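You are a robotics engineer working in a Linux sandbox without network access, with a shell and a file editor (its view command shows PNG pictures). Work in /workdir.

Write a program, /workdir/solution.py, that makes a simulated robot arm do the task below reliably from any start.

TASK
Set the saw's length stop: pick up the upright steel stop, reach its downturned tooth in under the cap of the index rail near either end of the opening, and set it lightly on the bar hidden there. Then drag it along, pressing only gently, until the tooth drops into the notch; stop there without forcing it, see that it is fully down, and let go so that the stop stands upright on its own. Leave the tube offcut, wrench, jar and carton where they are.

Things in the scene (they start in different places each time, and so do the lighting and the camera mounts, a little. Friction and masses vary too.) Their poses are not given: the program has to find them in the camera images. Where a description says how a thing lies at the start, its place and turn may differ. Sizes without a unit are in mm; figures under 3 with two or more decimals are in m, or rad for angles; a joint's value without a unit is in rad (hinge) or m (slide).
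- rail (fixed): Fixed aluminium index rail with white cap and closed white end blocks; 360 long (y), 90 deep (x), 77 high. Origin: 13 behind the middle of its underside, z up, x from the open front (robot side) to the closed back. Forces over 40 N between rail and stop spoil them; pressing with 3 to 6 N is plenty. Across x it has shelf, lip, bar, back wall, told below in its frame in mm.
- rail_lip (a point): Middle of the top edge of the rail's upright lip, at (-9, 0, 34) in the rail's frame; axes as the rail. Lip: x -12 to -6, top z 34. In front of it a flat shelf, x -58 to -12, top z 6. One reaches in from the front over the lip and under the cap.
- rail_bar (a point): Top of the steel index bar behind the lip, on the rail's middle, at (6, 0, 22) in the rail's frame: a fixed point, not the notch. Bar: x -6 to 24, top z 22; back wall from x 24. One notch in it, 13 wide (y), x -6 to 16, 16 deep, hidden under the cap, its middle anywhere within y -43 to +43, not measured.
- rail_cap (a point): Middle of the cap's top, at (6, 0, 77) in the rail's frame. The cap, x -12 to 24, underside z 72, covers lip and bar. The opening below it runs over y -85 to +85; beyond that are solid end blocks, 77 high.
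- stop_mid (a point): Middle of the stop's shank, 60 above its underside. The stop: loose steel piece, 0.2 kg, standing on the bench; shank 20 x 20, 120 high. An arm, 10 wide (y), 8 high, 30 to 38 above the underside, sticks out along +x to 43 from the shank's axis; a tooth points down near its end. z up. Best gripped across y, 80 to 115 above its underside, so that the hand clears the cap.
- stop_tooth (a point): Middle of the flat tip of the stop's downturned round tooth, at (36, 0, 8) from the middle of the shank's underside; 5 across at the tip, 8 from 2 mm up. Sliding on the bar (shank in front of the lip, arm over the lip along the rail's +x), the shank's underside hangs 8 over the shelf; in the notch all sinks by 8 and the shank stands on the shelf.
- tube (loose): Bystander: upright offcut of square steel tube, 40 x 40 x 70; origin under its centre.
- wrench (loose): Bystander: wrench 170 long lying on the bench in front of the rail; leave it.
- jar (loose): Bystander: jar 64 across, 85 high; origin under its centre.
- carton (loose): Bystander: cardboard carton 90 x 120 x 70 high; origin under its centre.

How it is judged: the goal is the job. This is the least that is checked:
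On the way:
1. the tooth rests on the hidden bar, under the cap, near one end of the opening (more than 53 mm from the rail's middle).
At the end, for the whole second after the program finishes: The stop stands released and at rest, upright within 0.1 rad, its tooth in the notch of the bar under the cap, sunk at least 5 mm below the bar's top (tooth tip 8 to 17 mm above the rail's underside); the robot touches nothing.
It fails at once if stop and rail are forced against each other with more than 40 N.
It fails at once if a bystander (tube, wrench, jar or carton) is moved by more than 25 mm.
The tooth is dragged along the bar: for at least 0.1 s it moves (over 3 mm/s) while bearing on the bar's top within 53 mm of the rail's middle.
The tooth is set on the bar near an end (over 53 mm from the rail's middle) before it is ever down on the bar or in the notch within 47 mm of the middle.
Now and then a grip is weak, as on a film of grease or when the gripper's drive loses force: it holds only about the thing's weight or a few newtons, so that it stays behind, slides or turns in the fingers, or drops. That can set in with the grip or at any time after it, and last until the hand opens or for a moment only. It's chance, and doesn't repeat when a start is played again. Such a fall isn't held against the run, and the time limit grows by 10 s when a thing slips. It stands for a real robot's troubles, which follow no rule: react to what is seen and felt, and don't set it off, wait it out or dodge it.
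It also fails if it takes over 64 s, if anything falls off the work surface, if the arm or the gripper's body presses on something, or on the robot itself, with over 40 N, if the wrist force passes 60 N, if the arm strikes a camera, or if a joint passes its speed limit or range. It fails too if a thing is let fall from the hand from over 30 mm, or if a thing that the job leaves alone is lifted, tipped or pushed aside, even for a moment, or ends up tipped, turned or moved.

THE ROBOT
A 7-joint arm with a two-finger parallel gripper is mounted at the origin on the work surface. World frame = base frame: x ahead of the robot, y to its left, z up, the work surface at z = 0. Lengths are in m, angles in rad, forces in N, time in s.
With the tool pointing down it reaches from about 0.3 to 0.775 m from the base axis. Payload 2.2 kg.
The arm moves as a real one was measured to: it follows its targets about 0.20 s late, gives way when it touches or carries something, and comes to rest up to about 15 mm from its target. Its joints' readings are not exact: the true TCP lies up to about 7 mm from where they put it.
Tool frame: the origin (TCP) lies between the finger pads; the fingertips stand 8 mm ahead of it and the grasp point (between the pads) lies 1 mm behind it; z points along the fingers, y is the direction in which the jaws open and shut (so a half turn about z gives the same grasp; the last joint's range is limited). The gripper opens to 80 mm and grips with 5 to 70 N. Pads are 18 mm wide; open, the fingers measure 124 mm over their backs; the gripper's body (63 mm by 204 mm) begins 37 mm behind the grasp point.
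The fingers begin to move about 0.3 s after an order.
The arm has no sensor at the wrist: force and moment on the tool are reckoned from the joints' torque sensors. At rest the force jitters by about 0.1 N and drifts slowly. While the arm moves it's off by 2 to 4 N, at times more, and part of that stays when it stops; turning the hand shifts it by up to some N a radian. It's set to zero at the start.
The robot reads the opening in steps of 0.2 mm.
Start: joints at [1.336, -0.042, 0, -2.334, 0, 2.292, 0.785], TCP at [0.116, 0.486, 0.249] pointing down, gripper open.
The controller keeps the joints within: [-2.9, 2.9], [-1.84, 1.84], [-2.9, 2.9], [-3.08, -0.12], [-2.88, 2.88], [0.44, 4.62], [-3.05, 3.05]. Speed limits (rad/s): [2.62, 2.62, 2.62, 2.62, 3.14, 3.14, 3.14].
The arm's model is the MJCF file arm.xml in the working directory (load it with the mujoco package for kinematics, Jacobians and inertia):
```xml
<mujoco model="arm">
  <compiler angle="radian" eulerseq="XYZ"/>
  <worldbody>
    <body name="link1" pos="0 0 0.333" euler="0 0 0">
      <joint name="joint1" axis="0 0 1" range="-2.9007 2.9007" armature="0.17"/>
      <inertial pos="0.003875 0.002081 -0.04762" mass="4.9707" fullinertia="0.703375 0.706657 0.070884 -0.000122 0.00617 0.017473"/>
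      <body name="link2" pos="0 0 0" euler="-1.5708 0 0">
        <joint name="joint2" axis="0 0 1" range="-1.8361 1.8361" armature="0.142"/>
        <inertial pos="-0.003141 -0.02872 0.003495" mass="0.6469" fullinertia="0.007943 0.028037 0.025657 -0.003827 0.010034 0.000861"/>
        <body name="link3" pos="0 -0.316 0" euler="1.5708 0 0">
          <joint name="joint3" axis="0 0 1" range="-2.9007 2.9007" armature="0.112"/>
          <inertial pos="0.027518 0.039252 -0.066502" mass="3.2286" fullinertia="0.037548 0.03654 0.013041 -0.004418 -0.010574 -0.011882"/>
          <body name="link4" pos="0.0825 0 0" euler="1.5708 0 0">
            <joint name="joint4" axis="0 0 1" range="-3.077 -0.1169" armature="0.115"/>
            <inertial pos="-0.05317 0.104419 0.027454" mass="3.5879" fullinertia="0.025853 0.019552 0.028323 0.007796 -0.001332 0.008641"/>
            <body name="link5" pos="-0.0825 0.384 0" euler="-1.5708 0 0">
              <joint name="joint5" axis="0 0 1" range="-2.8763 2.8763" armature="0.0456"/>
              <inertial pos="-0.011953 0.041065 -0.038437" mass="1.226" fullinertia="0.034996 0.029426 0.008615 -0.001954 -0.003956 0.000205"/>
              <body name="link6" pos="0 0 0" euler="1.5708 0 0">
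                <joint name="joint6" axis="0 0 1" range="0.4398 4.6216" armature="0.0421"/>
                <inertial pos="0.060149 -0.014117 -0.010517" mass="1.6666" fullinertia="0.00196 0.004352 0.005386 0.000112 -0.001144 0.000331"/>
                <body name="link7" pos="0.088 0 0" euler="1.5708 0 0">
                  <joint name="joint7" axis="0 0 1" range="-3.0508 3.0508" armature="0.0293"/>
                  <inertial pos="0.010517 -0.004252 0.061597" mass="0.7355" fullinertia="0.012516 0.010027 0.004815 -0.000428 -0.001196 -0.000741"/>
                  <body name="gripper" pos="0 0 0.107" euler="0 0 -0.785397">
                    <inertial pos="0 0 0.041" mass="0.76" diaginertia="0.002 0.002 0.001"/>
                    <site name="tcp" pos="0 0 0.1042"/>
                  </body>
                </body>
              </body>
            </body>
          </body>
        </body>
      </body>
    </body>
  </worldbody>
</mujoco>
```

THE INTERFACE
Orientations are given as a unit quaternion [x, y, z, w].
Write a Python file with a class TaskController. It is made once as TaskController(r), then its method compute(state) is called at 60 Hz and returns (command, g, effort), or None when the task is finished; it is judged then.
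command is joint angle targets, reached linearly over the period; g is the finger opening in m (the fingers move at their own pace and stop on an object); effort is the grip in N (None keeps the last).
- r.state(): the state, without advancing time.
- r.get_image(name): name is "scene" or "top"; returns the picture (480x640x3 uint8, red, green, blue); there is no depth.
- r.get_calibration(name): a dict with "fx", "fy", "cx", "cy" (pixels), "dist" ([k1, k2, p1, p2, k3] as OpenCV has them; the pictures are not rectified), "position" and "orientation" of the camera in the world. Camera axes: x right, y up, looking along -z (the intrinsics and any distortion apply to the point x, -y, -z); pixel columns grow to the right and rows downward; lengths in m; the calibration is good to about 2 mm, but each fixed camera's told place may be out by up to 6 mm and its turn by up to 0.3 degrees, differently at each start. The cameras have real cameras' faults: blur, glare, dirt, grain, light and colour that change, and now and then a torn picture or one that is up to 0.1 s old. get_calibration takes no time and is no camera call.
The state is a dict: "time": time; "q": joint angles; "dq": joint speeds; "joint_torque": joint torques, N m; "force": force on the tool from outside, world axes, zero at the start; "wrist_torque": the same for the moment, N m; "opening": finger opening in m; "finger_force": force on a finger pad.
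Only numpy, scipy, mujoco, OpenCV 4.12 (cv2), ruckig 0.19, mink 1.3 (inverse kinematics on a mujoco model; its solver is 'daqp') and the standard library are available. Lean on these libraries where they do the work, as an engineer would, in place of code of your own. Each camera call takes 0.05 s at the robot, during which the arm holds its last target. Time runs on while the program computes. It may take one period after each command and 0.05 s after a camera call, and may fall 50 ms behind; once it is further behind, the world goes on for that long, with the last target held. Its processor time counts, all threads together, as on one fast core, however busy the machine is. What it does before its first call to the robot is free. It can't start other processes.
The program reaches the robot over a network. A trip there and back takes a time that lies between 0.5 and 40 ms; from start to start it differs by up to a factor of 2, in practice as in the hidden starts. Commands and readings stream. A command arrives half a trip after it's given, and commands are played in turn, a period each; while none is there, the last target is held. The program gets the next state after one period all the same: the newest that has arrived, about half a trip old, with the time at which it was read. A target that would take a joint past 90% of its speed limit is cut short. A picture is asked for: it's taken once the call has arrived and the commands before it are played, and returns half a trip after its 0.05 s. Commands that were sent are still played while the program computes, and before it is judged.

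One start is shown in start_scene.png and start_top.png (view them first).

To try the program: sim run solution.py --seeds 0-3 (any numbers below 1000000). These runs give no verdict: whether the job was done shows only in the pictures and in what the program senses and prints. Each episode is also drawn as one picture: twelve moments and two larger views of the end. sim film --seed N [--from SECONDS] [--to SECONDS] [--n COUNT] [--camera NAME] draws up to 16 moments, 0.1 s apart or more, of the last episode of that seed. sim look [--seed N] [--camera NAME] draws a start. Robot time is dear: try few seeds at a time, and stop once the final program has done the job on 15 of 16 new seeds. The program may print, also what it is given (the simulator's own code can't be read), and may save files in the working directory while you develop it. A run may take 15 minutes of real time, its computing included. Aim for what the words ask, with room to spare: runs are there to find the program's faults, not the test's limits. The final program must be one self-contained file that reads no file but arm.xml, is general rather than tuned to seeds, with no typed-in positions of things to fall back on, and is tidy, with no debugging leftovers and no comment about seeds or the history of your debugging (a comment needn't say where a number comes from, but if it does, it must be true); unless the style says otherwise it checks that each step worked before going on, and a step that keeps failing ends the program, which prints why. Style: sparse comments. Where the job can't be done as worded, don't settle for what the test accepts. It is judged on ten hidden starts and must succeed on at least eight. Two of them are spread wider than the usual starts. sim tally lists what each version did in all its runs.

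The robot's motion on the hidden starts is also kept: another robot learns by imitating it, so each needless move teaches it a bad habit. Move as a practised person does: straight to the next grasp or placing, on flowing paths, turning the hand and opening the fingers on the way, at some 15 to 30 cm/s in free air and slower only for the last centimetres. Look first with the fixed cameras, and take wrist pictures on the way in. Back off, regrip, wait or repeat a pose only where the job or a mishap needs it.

View /workdir/start_scene.png

View /workdir/start_top.png

```bash
cd /workdir; ls -la; sim --help; sim run --help; sim film --help; sim look --help; nproc; python3 --version
```

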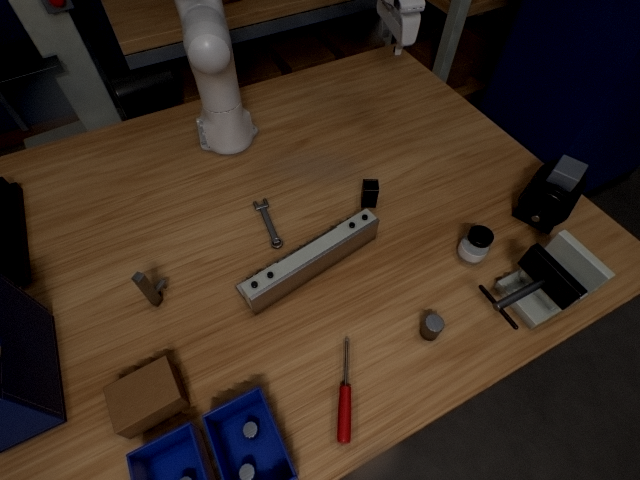

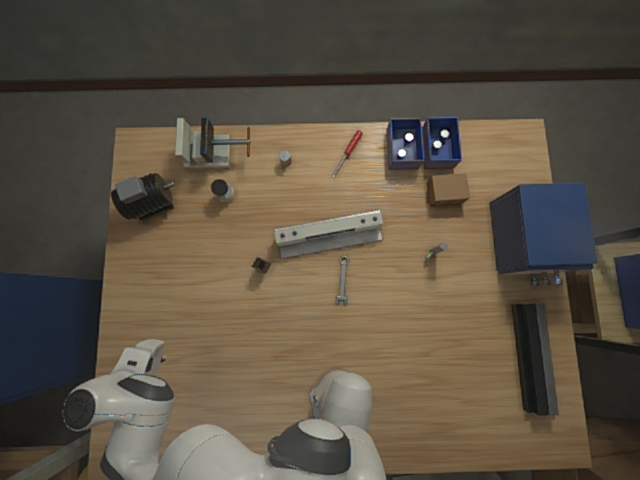

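```text
total 752
drwxr-xr-x  3 agent agent   4096 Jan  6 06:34 .
drwxr-xr-x 23 root  root    4096 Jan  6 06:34 ..
-rw-r--r--  1 agent agent   2538 Jan  1  1970 arm.xml
drwxr-xr-x  2 agent agent   4096 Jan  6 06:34 pics
-rw-r--r--  1 agent agent 401993 Jan  1  1970 start_scene.png
-rw-r--r--  1 agent agent 347269 Jan  1  1970 start_top.png
usage: sim [-h] {run,look,film,tally} ...

positional arguments:
  {run,look,film,tally}

options:
  -h, --help            show this help message and exit
usage: sim run [-h] [--seeds SEEDS] [--film] program

positional arguments:
  program

options:
  -h, --help     show this help message and exit
  --seeds SEEDS
  --film
usage: sim film [-h] [--seed SEED] [--from START] [--to STOP] [--n N]
                [--camera CAMERA]

options:
  -h, --help       show this help message and exit
  --seed SEED
  --from START
  --to STOP
  --n N
  --camera CAMERA
usage: sim look [-h] [--seed SEED] [--camera CAMERA]

options:
  -h, --help       show this help message and exit
  --seed SEED
  --camera CAMERA
4
Python 3.13.15
```

```bash
cd /workdir; for s in 1 2 3; do sim look --seed $s; sim look --seed $s --camera top; done; ls pics; sim tally; python3 -c "import matplotlib, PIL" ; pip list 2>/dev/null
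```

```text
picture: /workdir/pics/look_1.png
picture: /workdir/pics/look_2.png
picture: /workdir/pics/look_3.png
picture: /workdir/pics/look_4.png
picture: /workdir/pics/look_5.png
picture: /workdir/pics/look_6.png
look_1.png
look_2.png
look_3.png
look_4.png
look_5.png
look_6.png
no runs yet
Traceback (most recent call last):
  File "<string>", line 1, in <module>
    import matplotlib, PIL
ModuleNotFoundError: No module named 'matplotlib'
```

```bash
cd /workdir; cat > mont.py <<'E'
import sys,cv2,numpy as np
out,nc=sys.argv[1],int(sys.argv[2]); ims=[cv2.imread(f) for f in sys.argv[3:]]
while len(ims)%nc: ims.append(ims[0]*0)
cv2.imwrite(out,np.vstack([np.hstack(ims[i:i+nc]) for i in range(0,len(ims),nc)]))
E
python3 mont.py m.png 2 pics/look_[1-6].png
```

View /workdir/m.png

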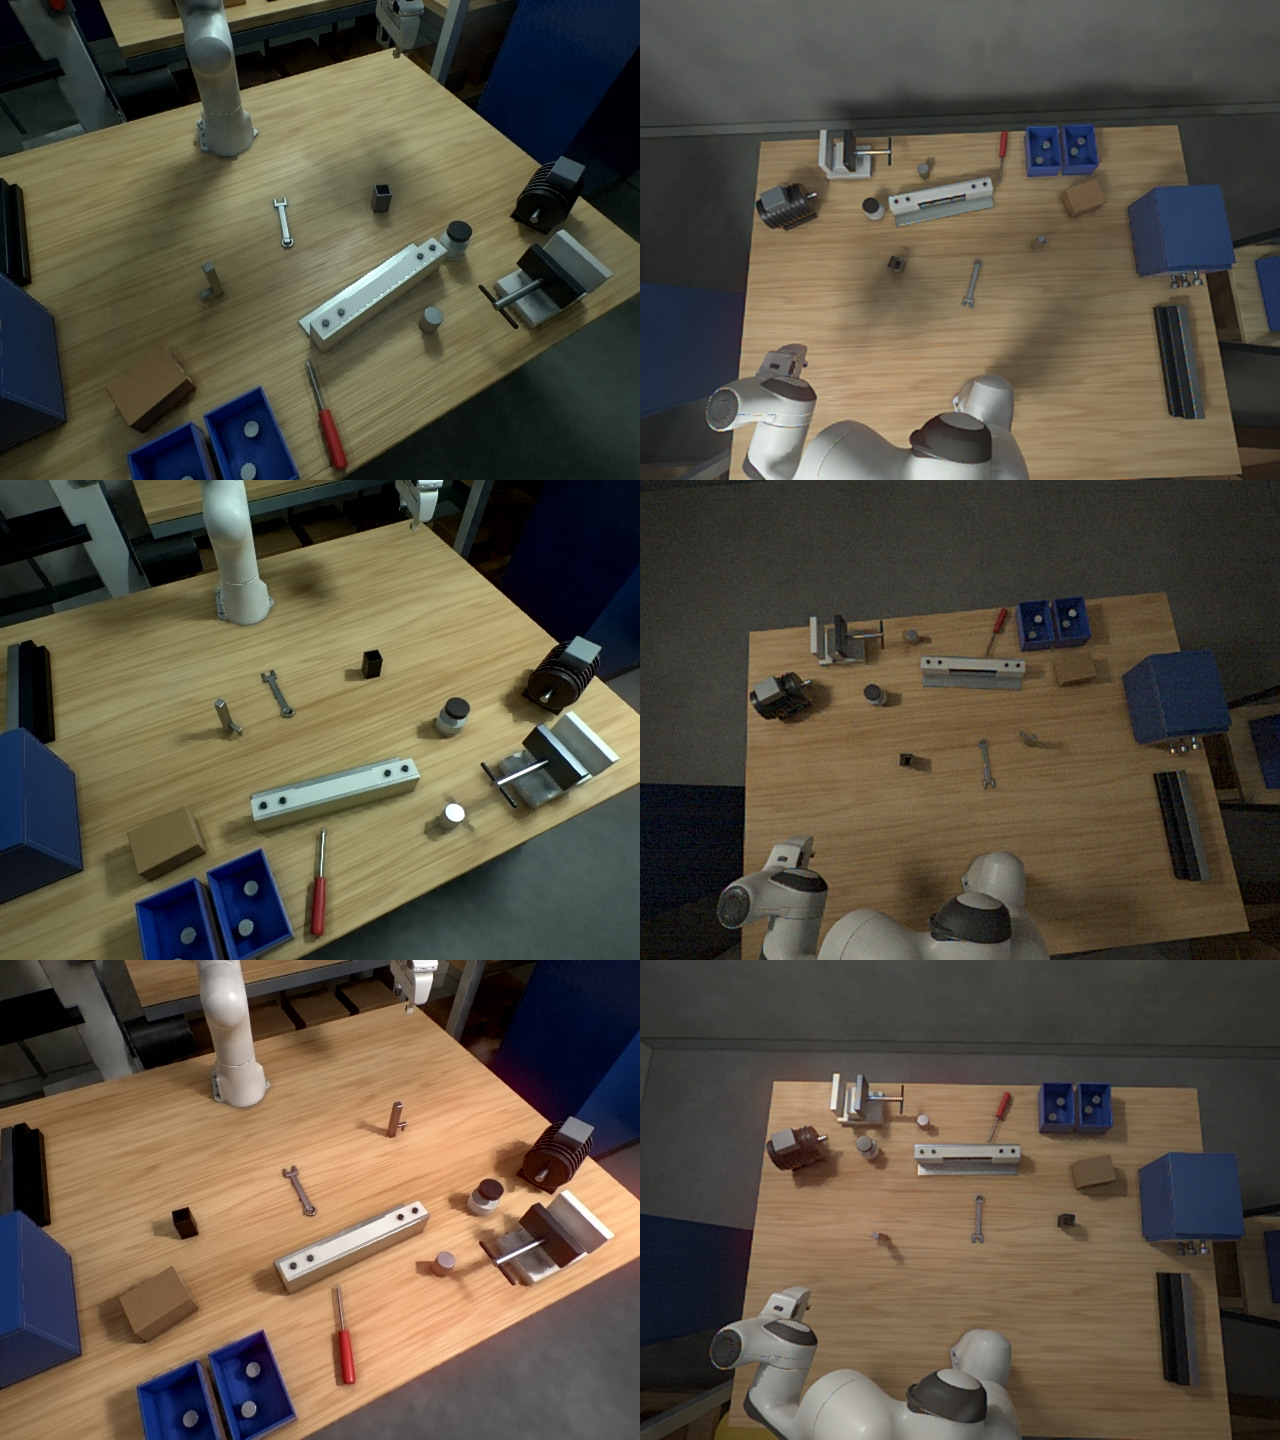

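```bash
cd /workdir; mkdir -p data; cat > cap.py <<'E'
import numpy as np, pickle, os, time
class TaskController:
    def __init__(s,r):
        d={'cal':{n:r.get_calibration(n) for n in('scene','top')},'im':{'scene':[],'top':[]}}
        for i in range(3):
            for n in('scene','top'): d['im'][n].append(r.get_image(n))
        k=len(os.listdir('/workdir/data'))
        pickle.dump(d,open('/workdir/data/%.4f.pkl'%d['cal']['scene']['fx'] if 0 else '/workdir/data/c_%d.pkl'%time.time_ns(),'wb'))
        print(d['cal'],r.state())
    def compute(s,st): return None
E
time sim run cap.py --seeds 0-3; ls data pics
```

```text
seed 0: ran (1.64 s)
  peaks (forces smoothed over 0.04 s; joint_speed as a share of its limit): {'wrist_N': 0.05, 'joint_speed': 0.0}
  printed:
    {'scene': {'fx': 381.55, 'fy': 381.17, 'cx': 312.84, 'cy': 238.35, 'dist': array([0., 0., 0., 0., 0.]), 'position': array([ 0.97138319, -0.19118656,  0.83464159]), 'orientation': array([0.24729468, 0.15665981, 0.51673774, 0.80454034])}, 'top': {'fx': 348.29333333333335, 'fy': 348.29333333333335, 'cx': 329.14000000000004, 'cy': 239.02666666666667, 'dist': array([0., 0., 0., 0., 0.]), 'position': array([0.28234941, 0.01565204, 1.19250487]), 'orientation': array([-0.07225165,  0.07256152,  0.71253287, -0.69412638])}} {'time': 0.3417, 'q': array([ 1.33589962e+00, -4.20099642e-02,  1.02731625e-04, -2.33394728e+00,
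            3.95878587e-06,  2.29242480e+00,  7.85390503e-01]), 'dq': array([ 1.79985332e-04,  1.34629991e-03, -3.90065408e-05,  3.47334958e-03,
            1.01364345e-03, -1.57061048e-03, -1.70093910e-03]), 'joint_torque': array([-7.40291710e-02, -2.66785439e+01, -1.21822325e-01,  2.08690172e+01,
            4.71755104e-01,  2.34831323e+00, -1.65583969e-02]), 'force': array([-0.19359597, -0.31933894, -0.05770818]), 'wrist_torque': array([-0.06453894,  0.01156791,  0.02366105]), 'finger_force': 0.0, 'opening': 0.080472}
seed 1: ran (1.64 s)
  peaks (forces smoothed over 0.04 s; joint_speed as a share of its limit): {'wrist_N': 0.05, 'joint_speed': 0.0}
  printed:
    {'scene': {'fx': 381.55, 'fy': 381.17, 'cx': 312.84, 'cy': 238.35, 'dist': array([0., 0., 0., 0., 0.]), 'position': array([ 0.97417661, -0.21260032,  0.79626702]), 'orientation': array([0.26575823, 0.15789423, 0.49538667, 0.8118091 ])}, 'top': {'fx': 348.29333333333335, 'fy': 348.29333333333335, 'cx': 329.14000000000004, 'cy': 239.02666666666667, 'dist': array([0., 0., 0., 0., 0.]), 'position': array([0.26484339, 0.02622459, 1.21356427]), 'orientation': array([-0.07702527,  0.07338043,  0.71754389, -0.68834089])}} {'time': 0.3417, 'q': array([ 1.33589822e+00, -4.20010254e-02,  1.02408837e-04, -2.33395079e+00,
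            8.04205327e-06,  2.29242239e+00,  7.85392978e-01]), 'dq': array([ 1.01786886e-03,  2.27622370e-03,  6.62824439e-05, -2.30368866e-03,
           -5.56900223e-04, -4.92360508e-03,  7.82420244e-04]), 'joint_torque': array([-3.63607322e-02, -2.66077261e+01, -9.45294735e-02,  2.06440762e+01,
            4.86883355e-01,  2.21526747e+00, -1.44412425e-02]), 'force': array([-0.04262422,  0.08849137, -0.00837416]), 'wrist_torque': array([0.00778554, 0.00171191, 0.01828237]), 'finger_force': 0.0, 'opening': 0.080472}
seed 2: ran (1.65 s)
  peaks (forces smoothed over 0.04 s; joint_speed as a share of its limit): {'wrist_N': 0.05, 'joint_speed': 0.0}
  printed:
    {'scene': {'fx': 381.55, 'fy': 381.17, 'cx': 312.84, 'cy': 238.35, 'dist': array([0., 0., 0., 0., 0.]), 'position': array([ 0.99069151, -0.18502964,  0.82041084]), 'orientation': array([0.24298648, 0.16518361, 0.52124507, 0.80123375])}, 'top': {'fx': 348.29333333333335, 'fy': 348.29333333333335, 'cx': 329.14000000000004, 'cy': 239.02666666666667, 'dist': array([0., 0., 0., 0., 0.]), 'position': array([0.27627278, 0.0431799 , 1.21887367]), 'orientation': array([-0.06918925,  0.07876332,  0.73988336, -0.66451621])}} {'time': 0.35, 'q': array([ 1.33590490e+00, -4.19985841e-02,  1.00113836e-04, -2.33394469e+00,
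           -5.13376057e-06,  2.29242069e+00,  7.85405031e-01]), 'dq': array([ 0.00092741,  0.00261496,  0.00054921, -0.00223557, -0.00124458,
            0.00247525,  0.0009827 ]), 'joint_torque': array([  0.05680833, -26.62486091,   0.0472902 ,  20.80243696,
             0.4325866 ,   2.26989988,  -0.05091985]), 'force': array([-2.14251482e-04, -3.08785778e-01, -2.10034651e-01]), 'wrist_torque': array([ 0.03227793,  0.01446838, -0.00919055]), 'finger_force': 0.0, 'opening': 0.080472}
seed 3: ran (1.64 s)
  peaks (forces smoothed over 0.04 s; joint_speed as a share of its limit): {'wrist_N': 0.05, 'joint_speed': 0.0}
  printed:
    {'scene': {'fx': 381.55, 'fy': 381.17, 'cx': 312.84, 'cy': 238.35, 'dist': array([0., 0., 0., 0., 0.]), 'position': array([ 0.98991534, -0.20047037,  0.82168573]), 'orientation': array([0.2477609 , 0.1612947 , 0.51514736, 0.80450093])}, 'top': {'fx': 348.29333333333335, 'fy': 348.29333333333335, 'cx': 329.14000000000004, 'cy': 239.02666666666667, 'dist': array([0., 0., 0., 0., 0.]), 'position': array([0.2893025 , 0.02638164, 1.219784  ]), 'orientation': array([ 0.06585363, -0.06005234, -0.69631942,  0.71217714])}} {'time': 0.3417, 'q': array([ 1.33589763e+00, -4.20103418e-02,  1.06734527e-04, -2.33395190e+00,
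           -2.39477339e-06,  2.29242221e+00,  7.85411289e-01]), 'dq': array([ 0.00064633, -0.00321485,  0.0033622 , -0.00243144, -0.00096884,
           -0.00037174, -0.00182778]), 'joint_torque': array([ -0.03876736, -26.5337981 ,  -0.09097691,  20.60450177,
             0.44339267,   2.22607437,  -0.03181719]), 'force': array([-0.13400873,  0.0518503 ,  0.06133308]), 'wrist_torque': array([0.00843555, 0.00706431, 0.0050269 ]), 'finger_force': 0.0, 'opening': 0.080472}
4 run
data:
c_1799217350394294067.pkl
c_1799217350627411076.pkl
c_1799217350802496237.pkl
c_1799217351245374014.pkl

pics:
look_1.png
look_2.png
look_3.png
look_4.png
look_5.png
look_6.png

real	0m6.102s
user	0m0.030s
sys	0m0.000s
```

```bash
cd /workdir; sed -i 's/print(d.*/pass/' cap.py; sim run cap.py --seeds 4-39 | grep -c ran; ls data | wc -l; cat > ld.py <<'E'
import pickle,glob
def load(): return [pickle.load(open(f,'rb')) for f in sorted(glob.glob('/workdir/data/c_*.pkl'))]
E
python3 - <<'E'
from ld import *
import cv2,numpy as np
D=load()
for n in('scene','top'):
    ims=[cv2.resize(d['im'][n][0][...,::-1],(400,300),interpolation=cv2.INTER_AREA) for d in D[:20]]
    cv2.imwrite(n+'.png',np.vstack([np.hstack(ims[i:i+4]) for i in range(0,20,4)]))
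for d in D: print(d['cal']['scene']['position'].round(3),d['cal']['top']['position'].round(3),d['cal']['scene']['dist'],d['cal']['top']['fx'])
E
```

View /workdir/scene.png

View /workdir/top.png

```text
36
40
[ 0.99  -0.2    0.822] [0.289 0.026 1.22 ] [0. 0. 0. 0. 0.] 348.29333333333335
[ 0.991 -0.185  0.82 ] [0.276 0.043 1.219] [0. 0. 0. 0. 0.] 348.29333333333335
[ 0.974 -0.213  0.796] [0.265 0.026 1.214] [0. 0. 0. 0. 0.] 348.29333333333335
[ 0.971 -0.191  0.835] [0.282 0.016 1.193] [0. 0. 0. 0. 0.] 348.29333333333335
[ 0.966 -0.208  0.796] [0.262 0.017 1.198] [0. 0. 0. 0. 0.] 348.29333333333335
[ 0.973 -0.197  0.827] [0.302 0.012 1.207] [0. 0. 0. 0. 0.] 348.29333333333335
[ 0.987 -0.175  0.821] [0.266 0.013 1.217] [0. 0. 0. 0. 0.] 348.29333333333335
[ 0.978 -0.203  0.821] [0.275 0.038 1.205] [0. 0. 0. 0. 0.] 348.29333333333335
[ 0.979 -0.184  0.807] [0.275 0.026 1.218] [0. 0. 0. 0. 0.] 348.29333333333335
[ 1.005 -0.192  0.795] [0.297 0.035 1.209] [0. 0. 0. 0. 0.] 348.29333333333335
[ 0.975 -0.186  0.819] [0.302 0.017 1.224] [0. 0. 0. 0. 0.] 348.29333333333335
[ 0.966 -0.175  0.82 ] [0.272 0.018 1.224] [0. 0. 0. 0. 0.] 348.29333333333335
[ 0.978 -0.185  0.83 ] [0.284 0.033 1.207] [0. 0. 0. 0. 0.] 348.29333333333335
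[ 0.99  -0.201  0.814] [0.296 0.026 1.211] [0. 0. 0. 0. 0.] 348.29333333333335
[ 0.996 -0.19   0.824] [0.299 0.023 1.22 ] [0. 0. 0. 0. 0.] 348.29333333333335
[ 0.973 -0.216  0.806] [0.272 0.03  1.219] [0. 0. 0. 0. 0.] 348.29333333333335
[ 0.996 -0.195  0.807] [0.276 0.004 1.216] [0. 0. 0. 0. 0.] 348.29333333333335
[ 0.984 -0.206  0.82 ] [0.303 0.038 1.204] [0. 0. 0. 0. 0.] 348.29333333333335
[ 1.    -0.197  0.81 ] [0.298 0.019 1.213] [0. 0. 0. 0. 0.] 348.29333333333335
[ 0.984 -0.188  0.8  ] [0.285 0.009 1.217] [0. 0. 0. 0. 0.] 348.29333333333335
[ 0.984 -0.206  0.836] [0.297 0.043 1.22 ] [0. 0. 0. 0. 0.] 348.29333333333335
[ 0.984 -0.175  0.828] [0.269 0.014 1.191] [0. 0. 0. 0. 0.] 348.29333333333335
[ 0.972 -0.211  0.835] [0.297 0.042 1.203] [0. 0. 0. 0. 0.] 348.29333333333335
[ 0.978 -0.187  0.811] [0.288 0.03  1.227] [0. 0. 0. 0. 0.] 348.29333333333335
[ 0.985 -0.195  0.797] [0.287 0.046 1.206] [0. 0. 0. 0. 0.] 348.29333333333335
[ 0.99  -0.177  0.821] [0.276 0.042 1.22 ] [0. 0. 0. 0. 0.] 348.29333333333335
[ 0.979 -0.179  0.82 ] [0.272 0.011 1.221] [0. 0. 0. 0. 0.] 348.29333333333335
[ 0.982 -0.206  0.808] [0.301 0.039 1.223] [0. 0. 0. 0. 0.] 348.29333333333335
[ 1.    -0.203  0.824] [0.301 0.01  1.194] [0. 0. 0. 0. 0.] 348.29333333333335
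[ 0.97  -0.202  0.809] [0.278 0.007 1.193] [0. 0. 0. 0. 0.] 348.29333333333335
[ 0.968 -0.171  0.795] [0.297 0.019 1.222] [0. 0. 0. 0. 0.] 348.29333333333335
[ 0.978 -0.201  0.819] [0.277 0.038 1.219] [0. 0. 0. 0. 0.] 348.29333333333335
[ 1.    -0.194  0.819] [0.29  0.022 1.202] [0. 0. 0. 0. 0.] 348.29333333333335
[ 0.988 -0.177  0.829] [0.296 0.021 1.194] [0. 0. 0. 0. 0.] 348.29333333333335
[ 0.968 -0.177  0.834] [0.276 0.035 1.221] [0. 0. 0. 0. 0.] 348.29333333333335
[ 0.989 -0.194  0.816] [0.292 0.017 1.195] [0. 0. 0. 0. 0.] 348.29333333333335
[ 0.979 -0.181  0.805] [0.294 0.039 1.205] [0. 0. 0. 0. 0.] 348.29333333333335
[ 0.994 -0.179  0.819] [0.274 0.039 1.197] [0. 0. 0. 0. 0.] 348.29333333333335
[ 0.963 -0.207  0.798] [0.274 0.038 1.21 ] [0. 0. 0. 0. 0.] 348.29333333333335
[ 0.991 -0.198  0.82 ] [0.281 0.03  1.225] [0. 0. 0. 0. 0.] 348.29333333333335
```

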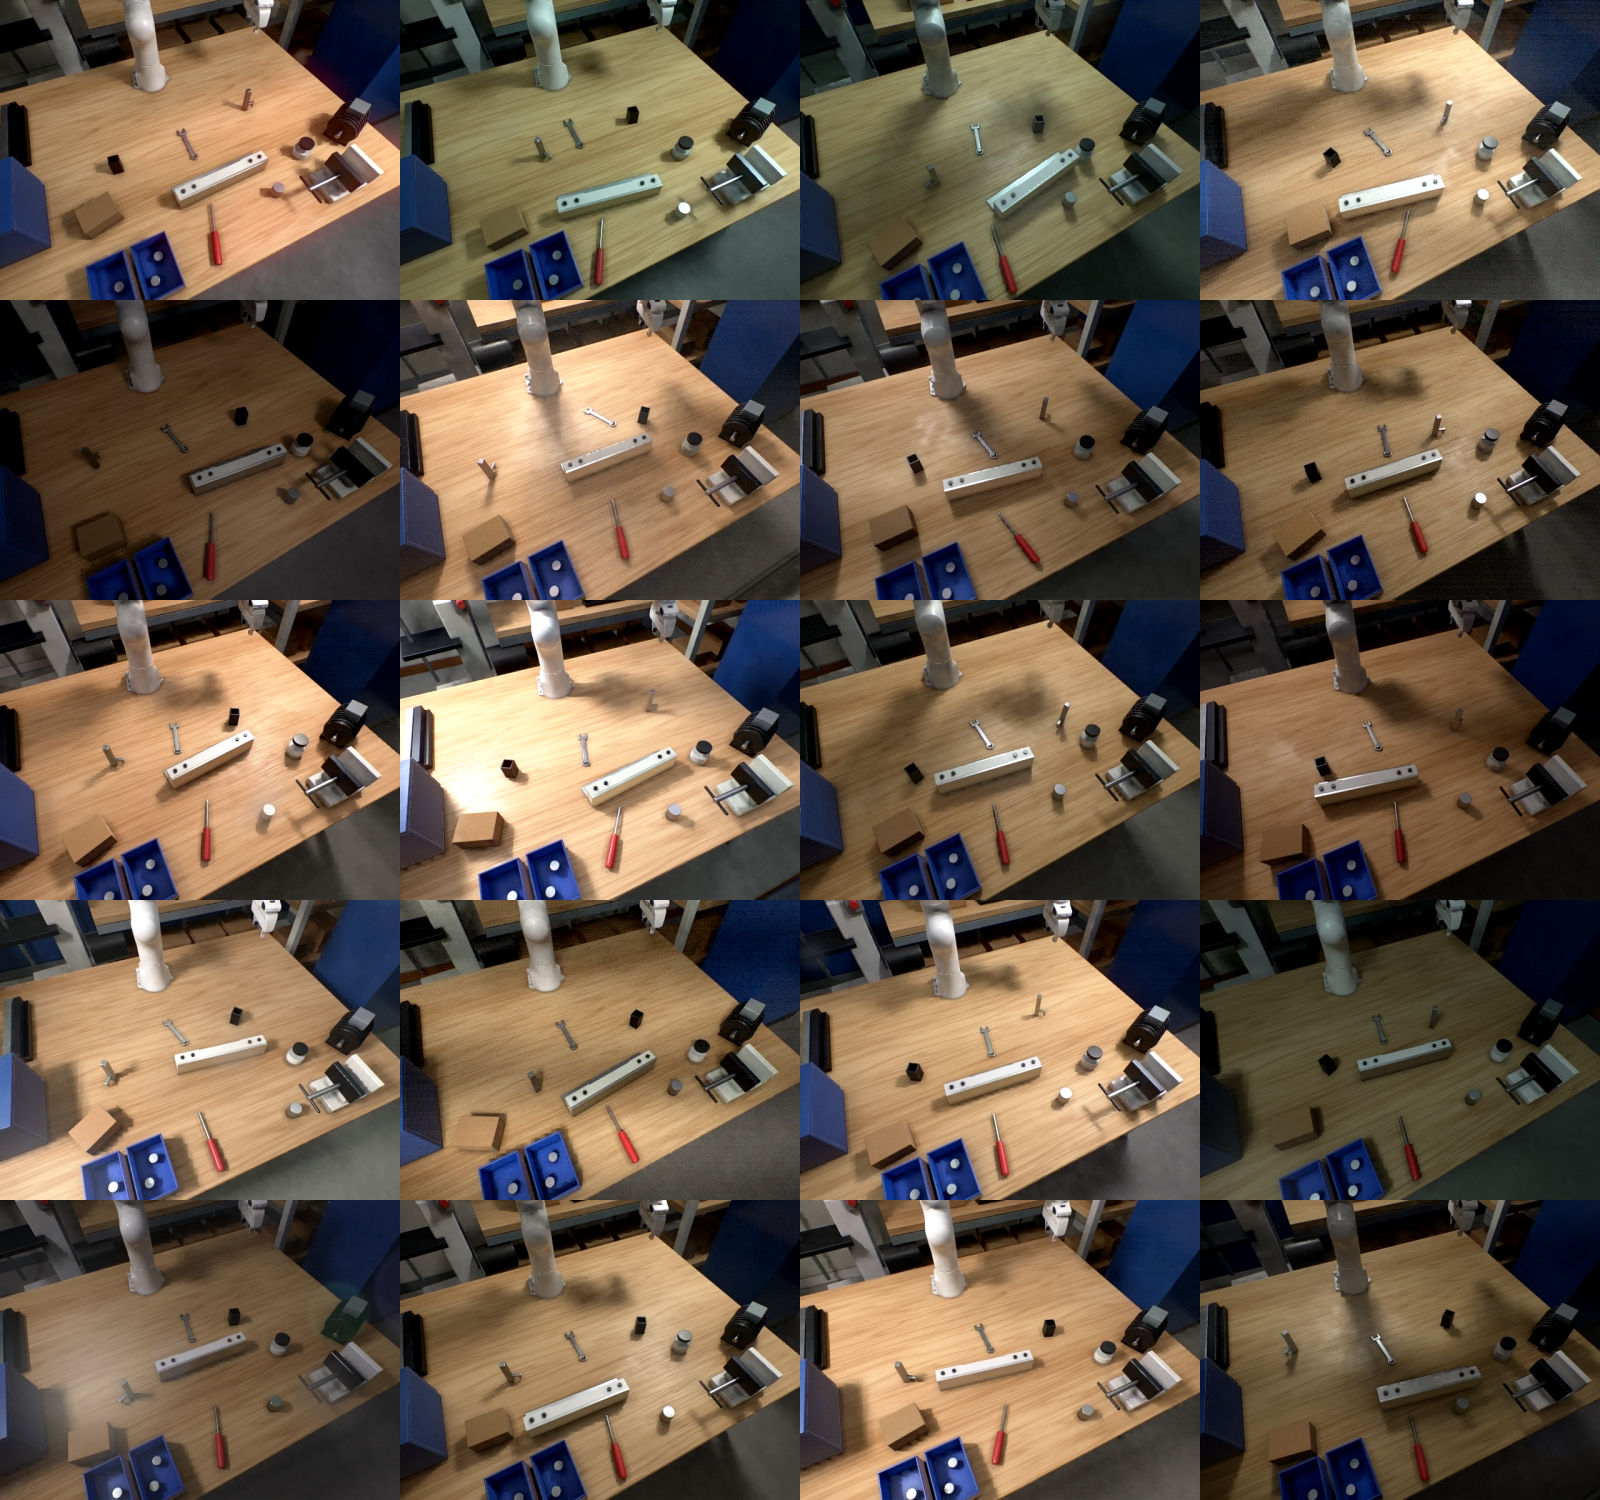

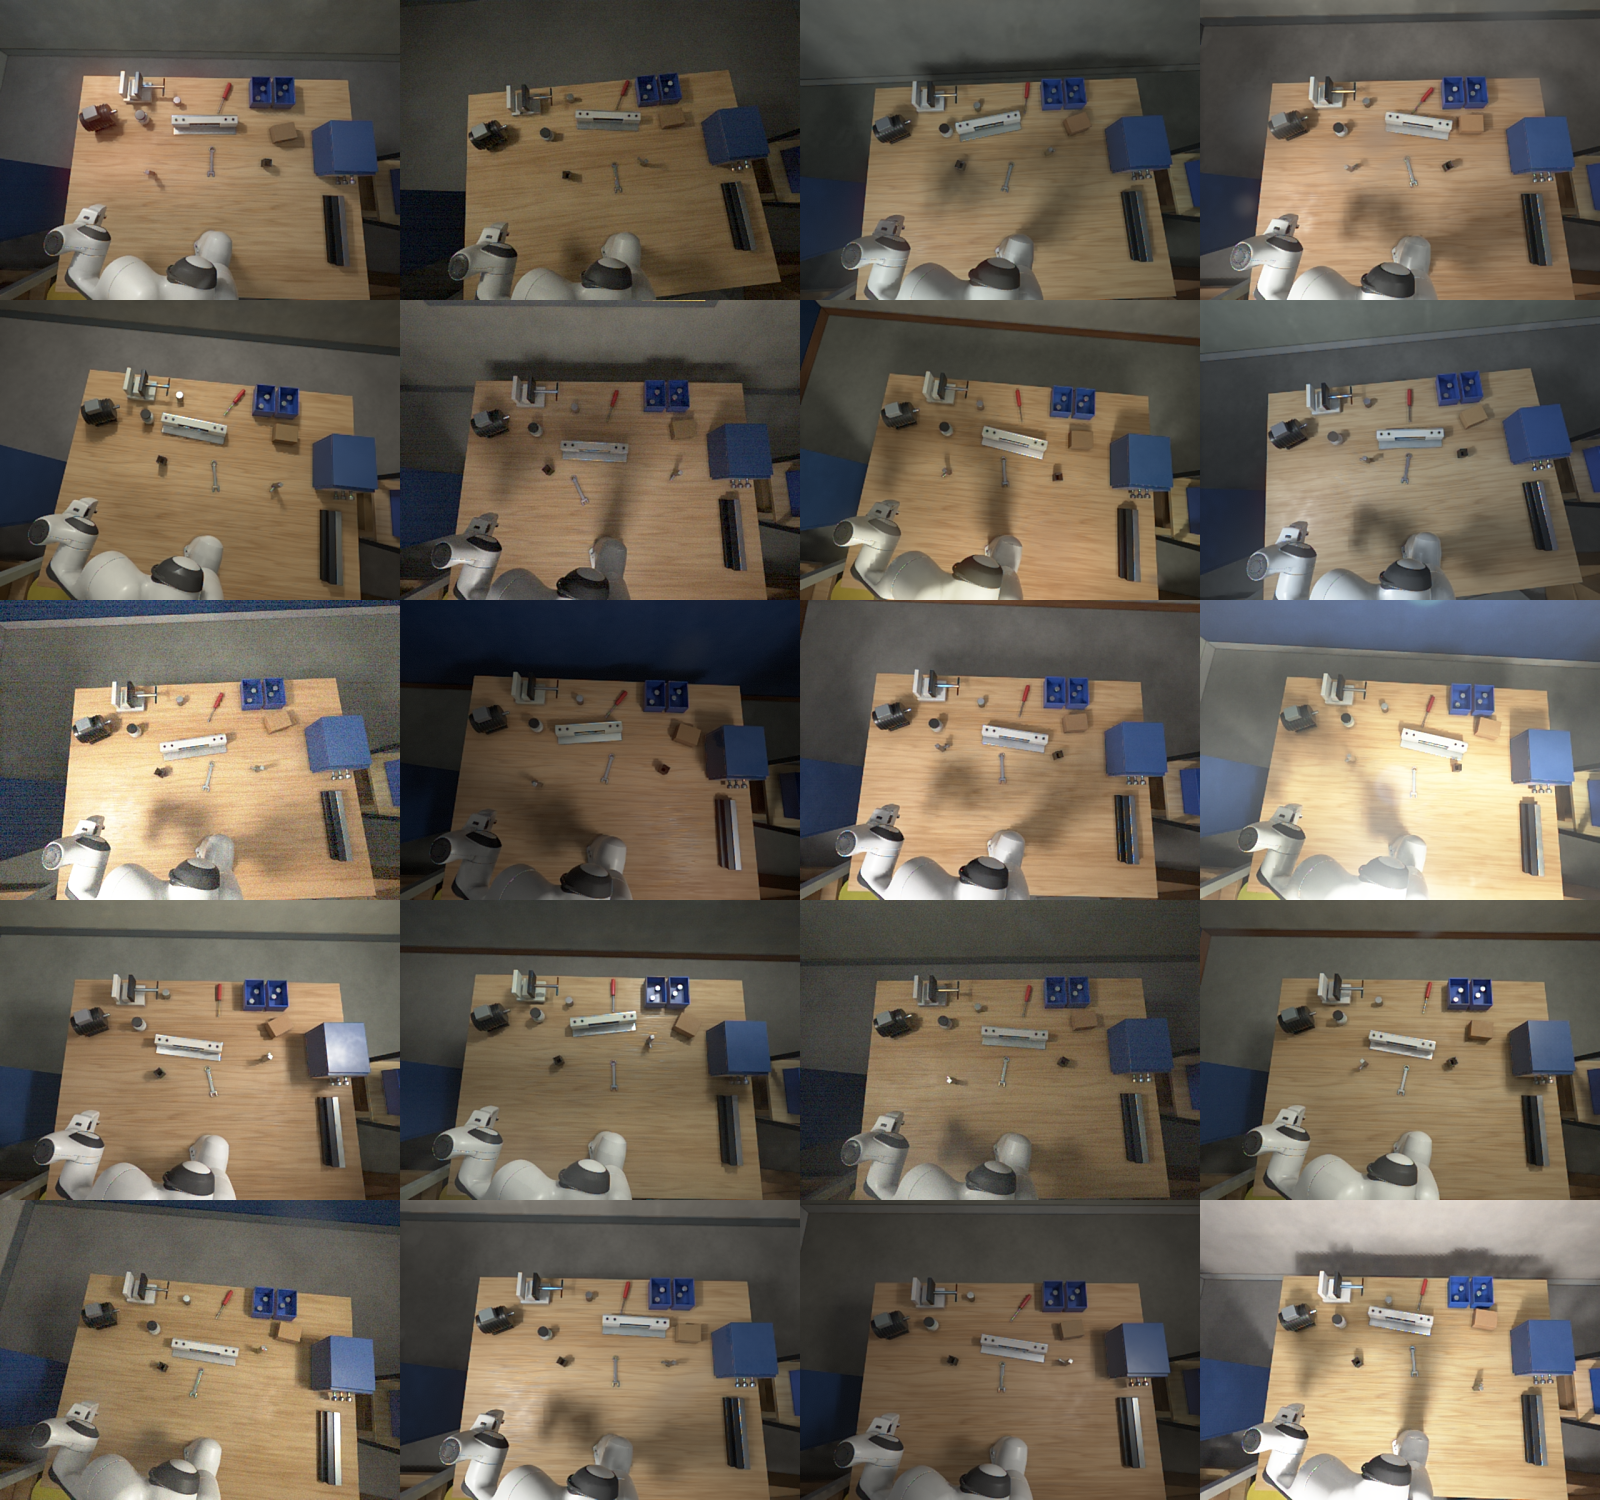

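```bash
cd /workdir; python3 - <<'E'
from ld import *
import cv2,numpy as np
D=load()
pts={0:((247,100),(152,176)),1:((141,148),(243,161)),2:((131,176),(250,151)),3:((247,112),(152,167)),4:((90,157),(276,188)),5:((87,168),(277,172)),9:((251,100),(137,182)),11:((257,118),(150,160)),15:((235,117),(163,164)),16:((126,189),(261,149))}
rows=[]
for k,(a,b) in pts.items():
    r=[]
    for n,p in zip(('scene','top'),(a,b)):
        im=np.mean(D[k]['im'][n],0)[...,::-1]
        x,y=int(p[0]*1.6),int(p[1]*1.6)
        c=im[y-32:y+32,x-32:x+32]; c=c*150/np.median(c[...,2])
        r.append(cv2.resize(np.clip(c,0,255).astype(np.uint8),None,fx=6,fy=6,interpolation=cv2.INTER_CUBIC))
    rows.append(np.hstack(r))
cv2.imwrite('m.png',np.vstack([np.hstack(rows[i:i+2]) for i in range(0,10,2)]))
r=[]
for k in (0,3,5):
  a=D[k]['im']['scene'][0][200:370,240:460,::-1]; b=D[k]['im']['top'][0][150:320,230:450,::-1]
  r.append(cv2.resize(np.hstack([a,b]),None,fx=3.5,fy=3.5,interpolation=cv2.INTER_CUBIC))
cv2.imwrite('m2.png',np.vstack(r))
E
```

View /workdir/m.png

View /workdir/m2.png

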